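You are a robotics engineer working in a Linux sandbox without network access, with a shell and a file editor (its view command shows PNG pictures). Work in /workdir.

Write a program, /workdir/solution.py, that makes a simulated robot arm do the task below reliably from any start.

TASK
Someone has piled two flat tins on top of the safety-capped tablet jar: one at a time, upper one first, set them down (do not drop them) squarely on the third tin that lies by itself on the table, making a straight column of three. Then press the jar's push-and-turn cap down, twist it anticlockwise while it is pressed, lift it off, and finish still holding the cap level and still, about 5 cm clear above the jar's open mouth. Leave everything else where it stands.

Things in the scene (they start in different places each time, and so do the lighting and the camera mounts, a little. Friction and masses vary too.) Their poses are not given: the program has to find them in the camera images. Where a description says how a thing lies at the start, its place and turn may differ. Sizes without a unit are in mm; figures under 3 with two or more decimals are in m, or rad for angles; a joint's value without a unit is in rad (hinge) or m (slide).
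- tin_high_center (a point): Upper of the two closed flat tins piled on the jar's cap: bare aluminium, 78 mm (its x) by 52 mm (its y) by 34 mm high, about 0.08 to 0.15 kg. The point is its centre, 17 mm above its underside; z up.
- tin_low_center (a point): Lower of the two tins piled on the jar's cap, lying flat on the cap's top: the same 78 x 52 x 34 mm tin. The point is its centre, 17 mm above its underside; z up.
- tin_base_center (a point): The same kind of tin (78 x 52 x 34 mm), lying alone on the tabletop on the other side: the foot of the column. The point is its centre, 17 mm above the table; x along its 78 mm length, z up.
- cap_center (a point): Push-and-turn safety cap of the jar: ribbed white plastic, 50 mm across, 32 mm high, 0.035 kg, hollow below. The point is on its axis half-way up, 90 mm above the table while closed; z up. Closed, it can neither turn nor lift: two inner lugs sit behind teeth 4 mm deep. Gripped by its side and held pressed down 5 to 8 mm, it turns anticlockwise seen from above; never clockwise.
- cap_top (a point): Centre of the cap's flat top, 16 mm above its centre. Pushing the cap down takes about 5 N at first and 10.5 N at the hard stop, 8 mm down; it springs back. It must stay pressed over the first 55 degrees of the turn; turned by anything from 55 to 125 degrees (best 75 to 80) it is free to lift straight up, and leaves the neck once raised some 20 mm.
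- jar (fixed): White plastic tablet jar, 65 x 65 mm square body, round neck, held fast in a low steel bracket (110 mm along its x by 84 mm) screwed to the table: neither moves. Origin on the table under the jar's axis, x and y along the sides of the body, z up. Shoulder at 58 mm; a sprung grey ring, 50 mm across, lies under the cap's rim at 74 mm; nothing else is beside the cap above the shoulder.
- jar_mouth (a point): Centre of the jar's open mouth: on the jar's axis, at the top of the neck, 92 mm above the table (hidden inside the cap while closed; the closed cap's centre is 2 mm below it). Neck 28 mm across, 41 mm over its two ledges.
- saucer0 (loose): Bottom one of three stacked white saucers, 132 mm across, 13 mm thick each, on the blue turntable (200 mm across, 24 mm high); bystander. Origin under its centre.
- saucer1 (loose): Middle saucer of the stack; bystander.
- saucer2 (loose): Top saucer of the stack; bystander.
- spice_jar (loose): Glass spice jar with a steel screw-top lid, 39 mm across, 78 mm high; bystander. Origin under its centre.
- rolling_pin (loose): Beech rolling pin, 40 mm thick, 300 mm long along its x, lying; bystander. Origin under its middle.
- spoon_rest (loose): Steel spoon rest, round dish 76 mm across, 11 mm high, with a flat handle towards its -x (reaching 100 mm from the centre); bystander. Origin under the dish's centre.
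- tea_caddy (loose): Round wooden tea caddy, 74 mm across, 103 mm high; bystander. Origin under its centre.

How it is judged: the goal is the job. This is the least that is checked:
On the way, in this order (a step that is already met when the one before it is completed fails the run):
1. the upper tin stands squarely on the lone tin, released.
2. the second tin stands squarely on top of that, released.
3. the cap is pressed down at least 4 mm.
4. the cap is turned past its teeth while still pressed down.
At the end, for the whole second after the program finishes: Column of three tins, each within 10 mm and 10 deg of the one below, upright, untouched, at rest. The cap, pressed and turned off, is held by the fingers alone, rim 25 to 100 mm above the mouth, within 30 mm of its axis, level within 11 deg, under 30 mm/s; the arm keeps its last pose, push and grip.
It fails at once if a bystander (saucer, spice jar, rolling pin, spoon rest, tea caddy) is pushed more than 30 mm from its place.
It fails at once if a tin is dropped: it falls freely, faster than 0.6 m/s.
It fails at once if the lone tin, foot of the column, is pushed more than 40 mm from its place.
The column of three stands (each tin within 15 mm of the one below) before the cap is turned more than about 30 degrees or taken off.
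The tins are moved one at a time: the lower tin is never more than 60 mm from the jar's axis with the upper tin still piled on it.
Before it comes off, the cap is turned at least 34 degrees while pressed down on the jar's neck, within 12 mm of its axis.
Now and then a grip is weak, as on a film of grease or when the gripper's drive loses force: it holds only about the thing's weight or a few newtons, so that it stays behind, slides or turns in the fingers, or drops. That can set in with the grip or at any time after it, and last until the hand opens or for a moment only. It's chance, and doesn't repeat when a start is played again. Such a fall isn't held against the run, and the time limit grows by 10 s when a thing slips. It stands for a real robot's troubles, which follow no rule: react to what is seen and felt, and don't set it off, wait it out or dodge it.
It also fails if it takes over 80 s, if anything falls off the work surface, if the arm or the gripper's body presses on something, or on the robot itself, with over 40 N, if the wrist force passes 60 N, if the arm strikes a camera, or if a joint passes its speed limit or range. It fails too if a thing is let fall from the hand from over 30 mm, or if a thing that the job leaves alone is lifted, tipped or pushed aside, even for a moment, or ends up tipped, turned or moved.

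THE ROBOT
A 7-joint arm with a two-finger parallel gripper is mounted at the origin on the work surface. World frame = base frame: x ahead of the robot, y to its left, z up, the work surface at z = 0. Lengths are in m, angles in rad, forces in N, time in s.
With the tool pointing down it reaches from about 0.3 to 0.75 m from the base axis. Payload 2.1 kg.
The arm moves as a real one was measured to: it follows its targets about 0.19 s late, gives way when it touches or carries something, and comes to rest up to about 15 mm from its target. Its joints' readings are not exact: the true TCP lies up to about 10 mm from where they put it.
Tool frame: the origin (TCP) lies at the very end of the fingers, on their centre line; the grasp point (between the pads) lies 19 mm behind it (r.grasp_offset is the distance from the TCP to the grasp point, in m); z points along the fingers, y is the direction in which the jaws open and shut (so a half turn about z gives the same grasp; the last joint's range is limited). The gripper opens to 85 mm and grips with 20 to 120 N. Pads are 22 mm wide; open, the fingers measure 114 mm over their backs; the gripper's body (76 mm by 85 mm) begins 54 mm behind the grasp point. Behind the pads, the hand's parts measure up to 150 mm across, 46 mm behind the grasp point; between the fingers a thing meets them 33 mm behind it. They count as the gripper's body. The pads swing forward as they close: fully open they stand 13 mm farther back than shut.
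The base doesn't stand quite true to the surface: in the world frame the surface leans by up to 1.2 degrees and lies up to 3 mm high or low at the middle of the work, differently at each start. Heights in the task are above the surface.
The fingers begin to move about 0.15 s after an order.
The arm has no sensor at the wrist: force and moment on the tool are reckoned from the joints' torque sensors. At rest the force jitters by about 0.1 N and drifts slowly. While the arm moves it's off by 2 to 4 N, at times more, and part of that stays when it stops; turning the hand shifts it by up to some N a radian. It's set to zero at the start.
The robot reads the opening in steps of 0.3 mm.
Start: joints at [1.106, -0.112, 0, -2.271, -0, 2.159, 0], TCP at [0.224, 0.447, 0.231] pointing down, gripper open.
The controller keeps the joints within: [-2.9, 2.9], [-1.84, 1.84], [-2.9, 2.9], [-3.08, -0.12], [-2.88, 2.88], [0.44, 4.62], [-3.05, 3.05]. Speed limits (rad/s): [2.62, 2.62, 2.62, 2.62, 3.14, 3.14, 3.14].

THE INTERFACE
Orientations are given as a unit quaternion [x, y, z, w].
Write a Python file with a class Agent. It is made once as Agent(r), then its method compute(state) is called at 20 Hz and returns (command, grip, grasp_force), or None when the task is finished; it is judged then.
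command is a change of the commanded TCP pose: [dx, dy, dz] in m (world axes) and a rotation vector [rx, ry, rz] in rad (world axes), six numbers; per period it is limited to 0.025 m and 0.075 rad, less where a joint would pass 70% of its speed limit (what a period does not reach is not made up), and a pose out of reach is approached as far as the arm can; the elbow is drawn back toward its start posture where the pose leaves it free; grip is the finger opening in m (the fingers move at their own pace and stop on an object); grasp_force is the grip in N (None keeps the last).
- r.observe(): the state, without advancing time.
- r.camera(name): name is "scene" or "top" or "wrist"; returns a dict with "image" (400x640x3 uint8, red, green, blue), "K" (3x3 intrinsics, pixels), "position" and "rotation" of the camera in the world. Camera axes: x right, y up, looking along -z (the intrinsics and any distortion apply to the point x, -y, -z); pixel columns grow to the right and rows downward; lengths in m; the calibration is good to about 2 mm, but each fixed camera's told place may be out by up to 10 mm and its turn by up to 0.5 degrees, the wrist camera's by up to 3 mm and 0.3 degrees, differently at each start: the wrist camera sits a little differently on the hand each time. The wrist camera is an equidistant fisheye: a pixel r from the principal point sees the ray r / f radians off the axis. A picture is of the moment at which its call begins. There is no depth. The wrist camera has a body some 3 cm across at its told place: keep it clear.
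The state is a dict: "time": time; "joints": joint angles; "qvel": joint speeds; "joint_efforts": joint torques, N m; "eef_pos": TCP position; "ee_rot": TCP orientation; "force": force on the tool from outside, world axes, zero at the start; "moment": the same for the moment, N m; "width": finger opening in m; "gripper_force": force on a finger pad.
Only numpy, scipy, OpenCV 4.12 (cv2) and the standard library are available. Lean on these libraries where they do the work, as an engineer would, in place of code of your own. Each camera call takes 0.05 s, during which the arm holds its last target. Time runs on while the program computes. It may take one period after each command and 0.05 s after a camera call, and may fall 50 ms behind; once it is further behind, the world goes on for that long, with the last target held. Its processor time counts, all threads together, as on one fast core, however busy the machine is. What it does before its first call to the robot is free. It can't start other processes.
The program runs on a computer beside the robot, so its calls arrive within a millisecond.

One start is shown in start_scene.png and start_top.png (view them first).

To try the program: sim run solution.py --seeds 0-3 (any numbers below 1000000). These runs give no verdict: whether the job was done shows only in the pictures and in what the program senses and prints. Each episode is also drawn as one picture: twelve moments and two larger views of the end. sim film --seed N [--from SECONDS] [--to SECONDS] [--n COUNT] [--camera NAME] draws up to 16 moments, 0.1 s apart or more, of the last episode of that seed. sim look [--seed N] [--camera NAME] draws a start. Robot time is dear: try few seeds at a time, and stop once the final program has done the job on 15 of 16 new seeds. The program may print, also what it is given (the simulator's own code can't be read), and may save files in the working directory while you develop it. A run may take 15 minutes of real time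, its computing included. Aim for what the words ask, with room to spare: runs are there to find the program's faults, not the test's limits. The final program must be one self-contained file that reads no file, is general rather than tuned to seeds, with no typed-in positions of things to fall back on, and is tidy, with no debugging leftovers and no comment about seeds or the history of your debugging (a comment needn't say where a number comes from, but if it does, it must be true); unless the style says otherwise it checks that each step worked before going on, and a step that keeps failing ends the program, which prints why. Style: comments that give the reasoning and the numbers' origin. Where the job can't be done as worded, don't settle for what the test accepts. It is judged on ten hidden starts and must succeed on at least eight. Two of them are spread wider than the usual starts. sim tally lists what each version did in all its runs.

View /workdir/start_scene.png

View /workdir/start_top.png

```bash
cd /workdir; ls -la; sim --help; sim run --help; sim look --help; sim film --help; nproc; python3 -c "import cv2,scipy,numpy;print(cv2.__version__,scipy.__version__,numpy.__version__)"
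```

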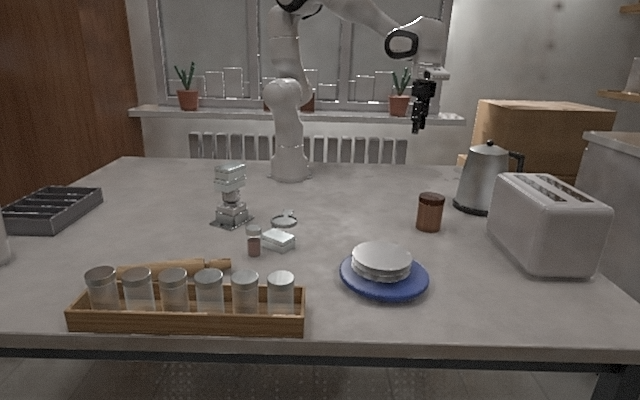

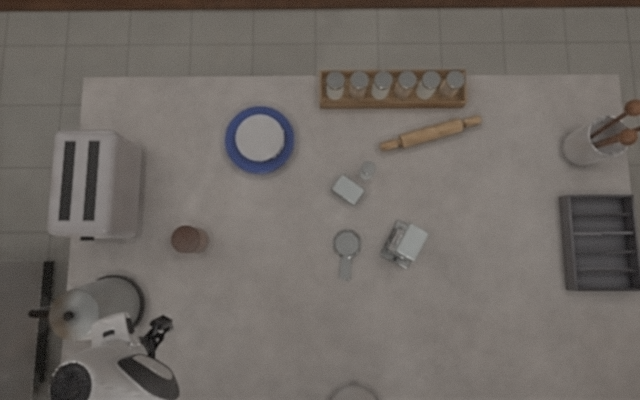

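```text
total 656
drwxr-xr-x  3 agent agent   4096 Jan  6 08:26 .
drwxr-xr-x 23 root  root    4096 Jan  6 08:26 ..
drwxr-xr-x  2 agent agent   4096 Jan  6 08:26 pics
-rw-r--r--  1 agent agent 345562 Jan  1  1970 start_scene.png
-rw-r--r--  1 agent agent 308016 Jan  1  1970 start_top.png
usage: sim [-h] {run,look,film,tally} ...

positional arguments:
  {run,look,film,tally}

options:
  -h, --help            show this help message and exit
usage: sim run [-h] [--seeds SEEDS] [--film] program

positional arguments:
  program

options:
  -h, --help     show this help message and exit
  --seeds SEEDS
  --film
usage: sim look [-h] [--seed SEED] [--camera CAMERA]

options:
  -h, --help       show this help message and exit
  --seed SEED
  --camera CAMERA
usage: sim film [-h] [--seed SEED] [--from START] [--to STOP] [--n N]
                [--camera CAMERA]

options:
  -h, --help       show this help message and exit
  --seed SEED
  --from START
  --to STOP
  --n N
  --camera CAMERA
4
4.12.0 1.16.1 2.3.5
```

```bash
cd /workdir; for s in 0 1 2 3 4 5; do sim look --seed $s --camera top; sim look --seed $s --camera scene; done; sim look --seed 0 --camera wrist; ls pics; sim tally
```

```text
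picture: /workdir/pics/look_1.png
picture: /workdir/pics/look_2.png
picture: /workdir/pics/look_3.png
picture: /workdir/pics/look_4.png
picture: /workdir/pics/look_5.png
picture: /workdir/pics/look_6.png
picture: /workdir/pics/look_7.png
picture: /workdir/pics/look_8.png
picture: /workdir/pics/look_9.png
picture: /workdir/pics/look_10.png
picture: /workdir/pics/look_11.png
picture: /workdir/pics/look_12.png
picture: /workdir/pics/look_13.png
look_1.png
look_10.png
look_11.png
look_12.png
look_13.png
look_2.png
look_3.png
look_4.png
look_5.png
look_6.png
look_7.png
look_8.png
look_9.png
no runs yet
```

```bash
cd /workdir; python3 -c "
import cv2,numpy as np
I=[cv2.imread(f'pics/look_{i}.png') for i in range(1,14)]
print([i.shape for i in I])
cv2.imwrite('m1.png',np.vstack([np.hstack(I[i:i+2]) for i in (0,2,4)]))
cv2.imwrite('m2.png',np.vstack([np.hstack(I[i:i+2]) for i in (6,8,10)]))
"
```

View /workdir/m1.png

View /workdir/m2.png

View /workdir/pics/look_13.png

```text
[(400, 640, 3), (400, 640, 3), (400, 640, 3), (400, 640, 3), (400, 640, 3), (400, 640, 3), (400, 640, 3), (400, 640, 3), (400, 640, 3), (400, 640, 3), (400, 640, 3), (400, 640, 3), (400, 640, 3)]
```

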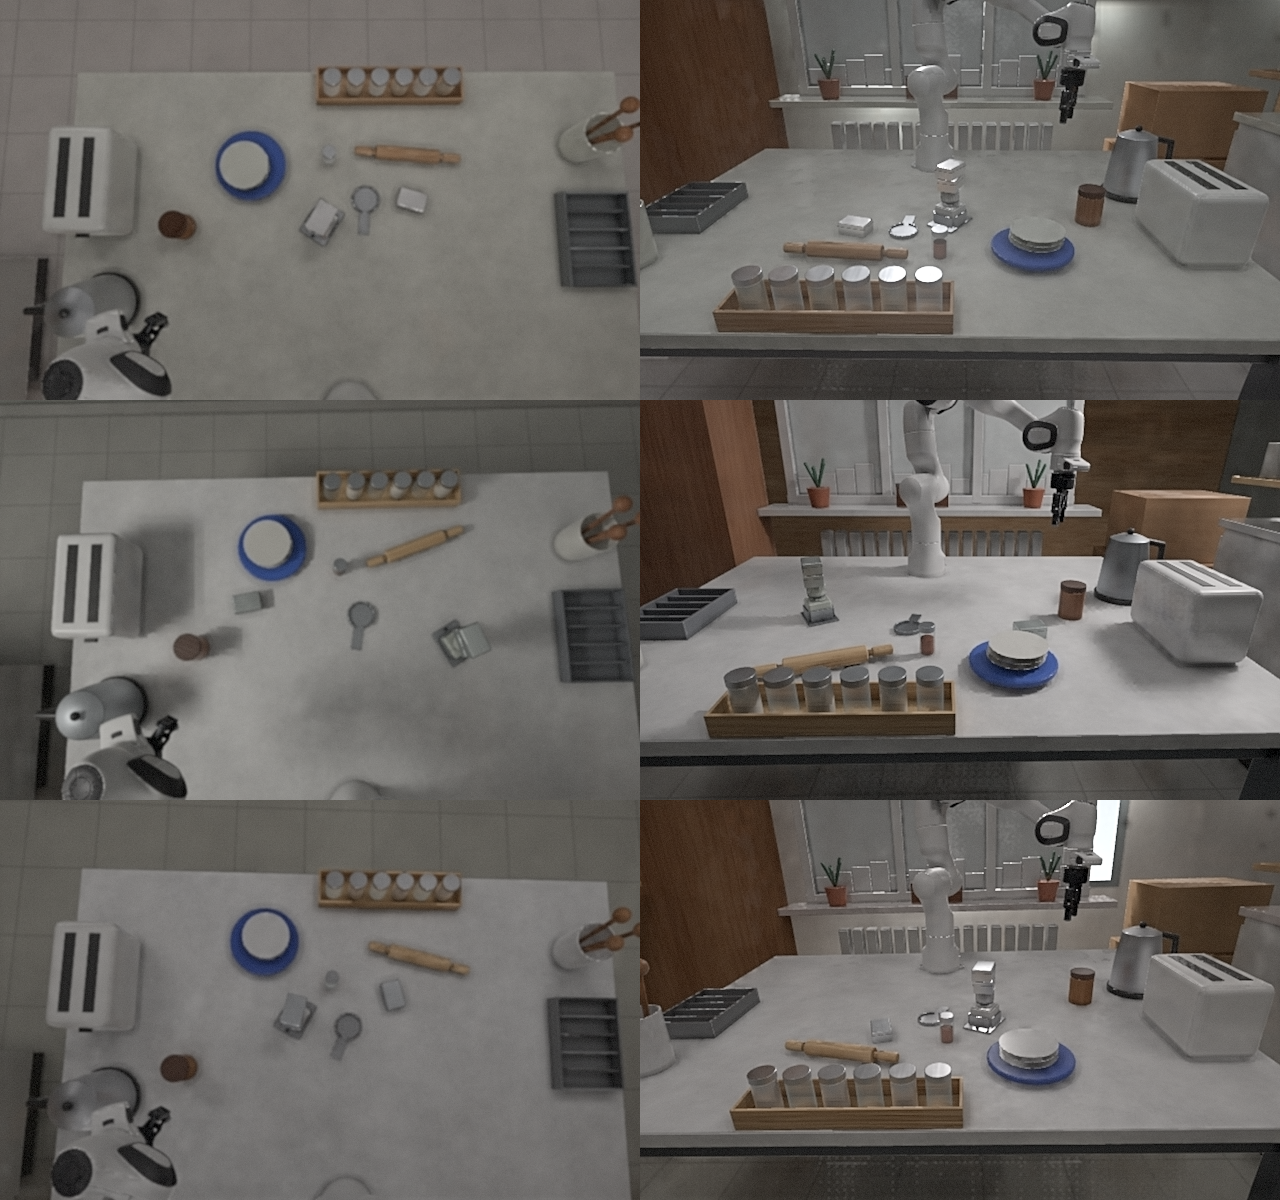

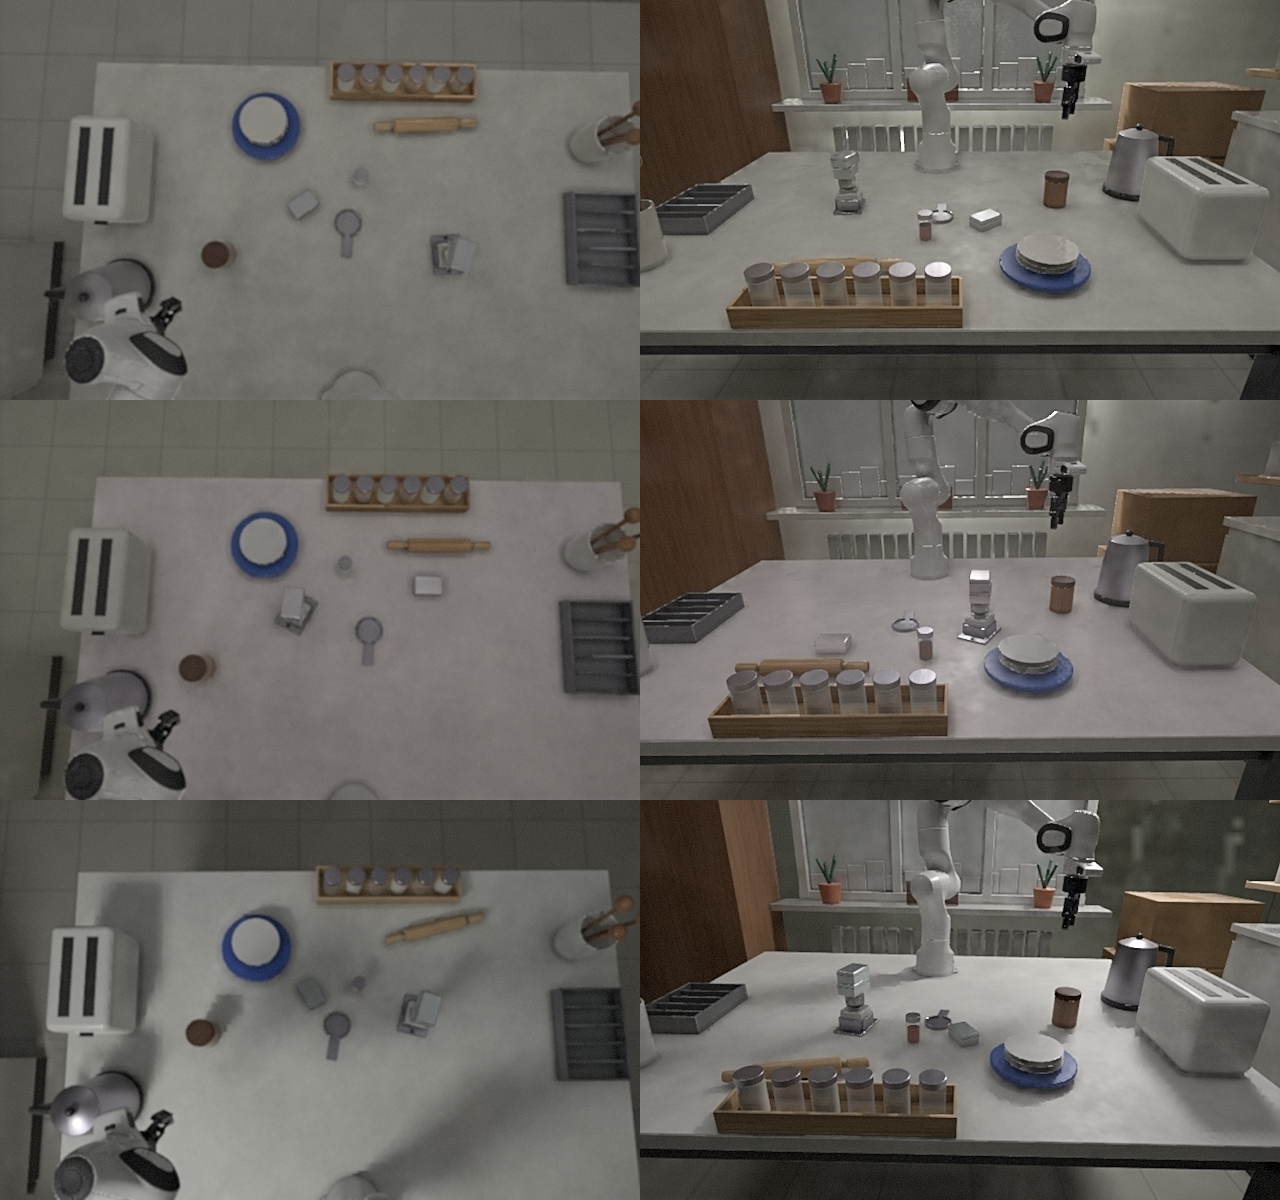

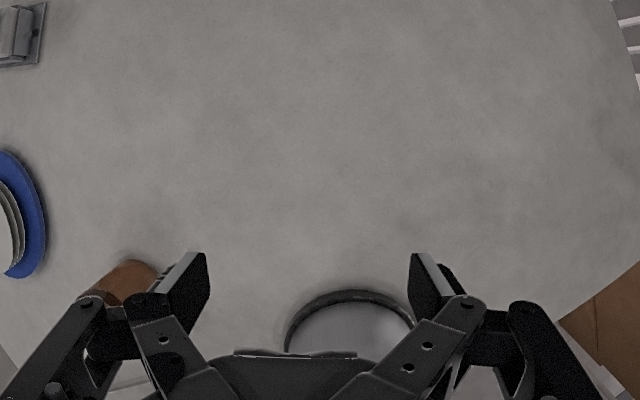

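```bash
mkdir -p /workdir/dev/d && cd /workdir && cat > dev/probe1.py <<'E'
import numpy as np, pickle, time, os
from scipy.spatial.transform import Rotation as R
class Agent:
    def __init__(s,r):
        s.r=r; s.log=[]; s.pics=[]; s.g=s.run()
    def compute(s,st):
        s.st=st; s.log.append((dict(st),getattr(s,'p',None),getattr(s,'R',None)))
        try: return next(s.g)
        except StopIteration:
            n=len(os.listdir('/workdir/dev/d'))
            pickle.dump((s.log,s.pics),open(f'/workdir/dev/d/p1_{n}.pkl','wb')); return None
    def snap(s,n):
        st=s.r.observe(); c=s.r.camera(n); s.pics.append((n,c,st)); return c
    def move(s,p,Rt,T,wait=0.8):
        p0=s.p.copy(); R0=s.R; rv=(Rt*R0.inv()).as_rotvec(); n=int(T*20)
        for i in range(1,n+1):
            u=i/n; u=u**3*(10-15*u+6*u*u)
            pn=p0+(p-p0)*u; Rn=R.from_rotvec(rv*u)*R0
            c=np.r_[pn-s.p,(Rn*s.R.inv()).as_rotvec()]; s.p=pn; s.R=Rn
            yield c,0.085,40
        for i in range(int(wait*20)): yield np.zeros(6),0.085,40
    def run(s):
        st=s.st; print(st, s.r.grasp_offset, [a for a in dir(s.r) if a[0]!='_'])
        s.p=np.array(st['eef_pos']); s.R=R.from_quat(st['ee_rot']); print(s.R.as_matrix())
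        for n in ('top','scene','wrist'):
            c=s.snap(n); print(n,{k:v for k,v in c.items() if k!='image'})
        Rm=s.R.as_matrix(); print('cam in tool',Rm.T@(c['position']-s.p), Rm.T@np.array(c['rotation']) if np.shape(c['rotation'])==(3,3) else Rm.T@R.from_quat(c['rotation']).as_matrix())
        R0=s.R
        Rd=R.from_rotvec([0,0,-1.106])*R0
        yield from s.move(np.array([0.45,0.0,0.30]),Rd,2.2)
        s.snap('wrist'); print(s.st['eef_pos']-s.p, s.st['joints'])
        yield from s.move(np.array([0.50,0.1,0.24]),R.from_rotvec([0,0,1.5])*Rd,2.0)
        s.snap('wrist'); print(s.st['eef_pos']-s.p, s.st['joints'])
        yield from s.move(np.array([0.50,-0.1,0.24]),R.from_rotvec([0,0,1.5])*Rd,1.2)
        s.snap('wrist'); print(s.st['eef_pos']-s.p, s.st['joints'])
E
sim run dev/probe1.py --seeds 0; ls dev/d
```

```text
seed 0: ran (9.4 s)
  peaks (forces smoothed over 0.04 s; joint_speed as a share of its limit): {'wrist_N': 1.35, 'joint_speed': 0.39}
  printed:
    {'time': 0.0, 'joints': array([ 1.10599611e+00, -1.12449556e-01,  7.70393691e-06, -2.27358104e+00,
           -1.40544937e-07,  2.15924029e+00,  7.52951372e-06]), 'qvel': array([-0.00340104, -0.0014013 , -0.00263018, -0.00013928,  0.00155034,
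            0.00515251,  0.00029288]), 'joint_efforts': array([ -0.15510966, -27.22670046,  -0.26064926,  23.03532077,
             0.65469964,   2.43619748,   0.02891981]), 'eef_pos': array([0.22363543, 0.44599327, 0.23048349]), 'ee_rot': array([ 8.50953214e-01,  5.25240643e-01, -8.04398340e-04,  4.97090126e-04]), 'force': array([0., 0., 0.]), 'moment': array([-0.0034646 , -0.00224103, -0.00521131]), 'gripper_force': 0.0, 'width': 0.08551399999999999} 0.0187 ['Unreachable', 'camera', 'grasp_offset', 'observe']
    [[ 4.48243239e-01  8.93911227e-01 -8.46826830e-04]
     [ 8.93909627e-01 -4.48244039e-01 -1.69100628e-03]
     [-1.89119458e-03  9.95477783e-07 -9.99998212e-01]]
    top {'K': array([[438.76670314,   0.        , 322.14082957],
           [  0.        , 438.76670314, 194.87044301],
           [  0.        ,   0.        ,   1.        ]]), 'position': array([0.41780555, 0.06386676, 1.24935428]), 'rotation': array([-0.04999074,  0.04377399,  0.70934518, -0.7017223 ])}
    scene {'K': array([[387.4889878 ,   0.        , 314.94110277],
           [  0.        , 387.4889878 , 197.06777742],
           [  0.        ,   0.        ,   1.        ]]), 'position': array([1.48429824, 0.08536613, 0.50095534]), 'rotation': array([0.3975842 , 0.38782134, 0.59366558, 0.58230799])}
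    wrist {'K': array([[349.76340179,   0.        , 326.42930994],
           [  0.        , 349.76340179, 195.88498977],
           [  0.        ,   0.        ,   1.        ]]), 'position': array([0.18635795, 0.39127016, 0.37273563]), 'rotation': array([-0.03025989, -0.12907325,  0.96455471,  0.22816365])}
    cam in tool [-0.06589592 -0.00879331 -0.14212778] [[-3.14032139e-04 -9.64350258e-01 -2.64628949e-01]
     [-9.99999813e-01  1.63799829e-04  5.89775509e-04]
     [-5.25403987e-04  2.64629085e-01 -9.64350129e-01]]
    [-0.0007176  -0.00017138 -0.00351472] [ 0.3048832  -0.35204772 -0.27402544 -2.33224905 -0.11323559  2.00536649
      0.0931739 ]
    [-0.00818468 -0.00235711 -0.00129242] [ 0.33176061 -0.10566958 -0.12723409 -2.23943142 -0.03049095  2.1193319
     -1.27074747]
    [-0.00779279  0.00326757 -0.00166708] [ 0.02190842 -0.1056819  -0.20979571 -2.23858124 -0.02970148  2.11933096
     -1.66135431]
seed 0 drawn, picture: /workdir/pics/film_1_0.png
1 run
p1_0.pkl
```

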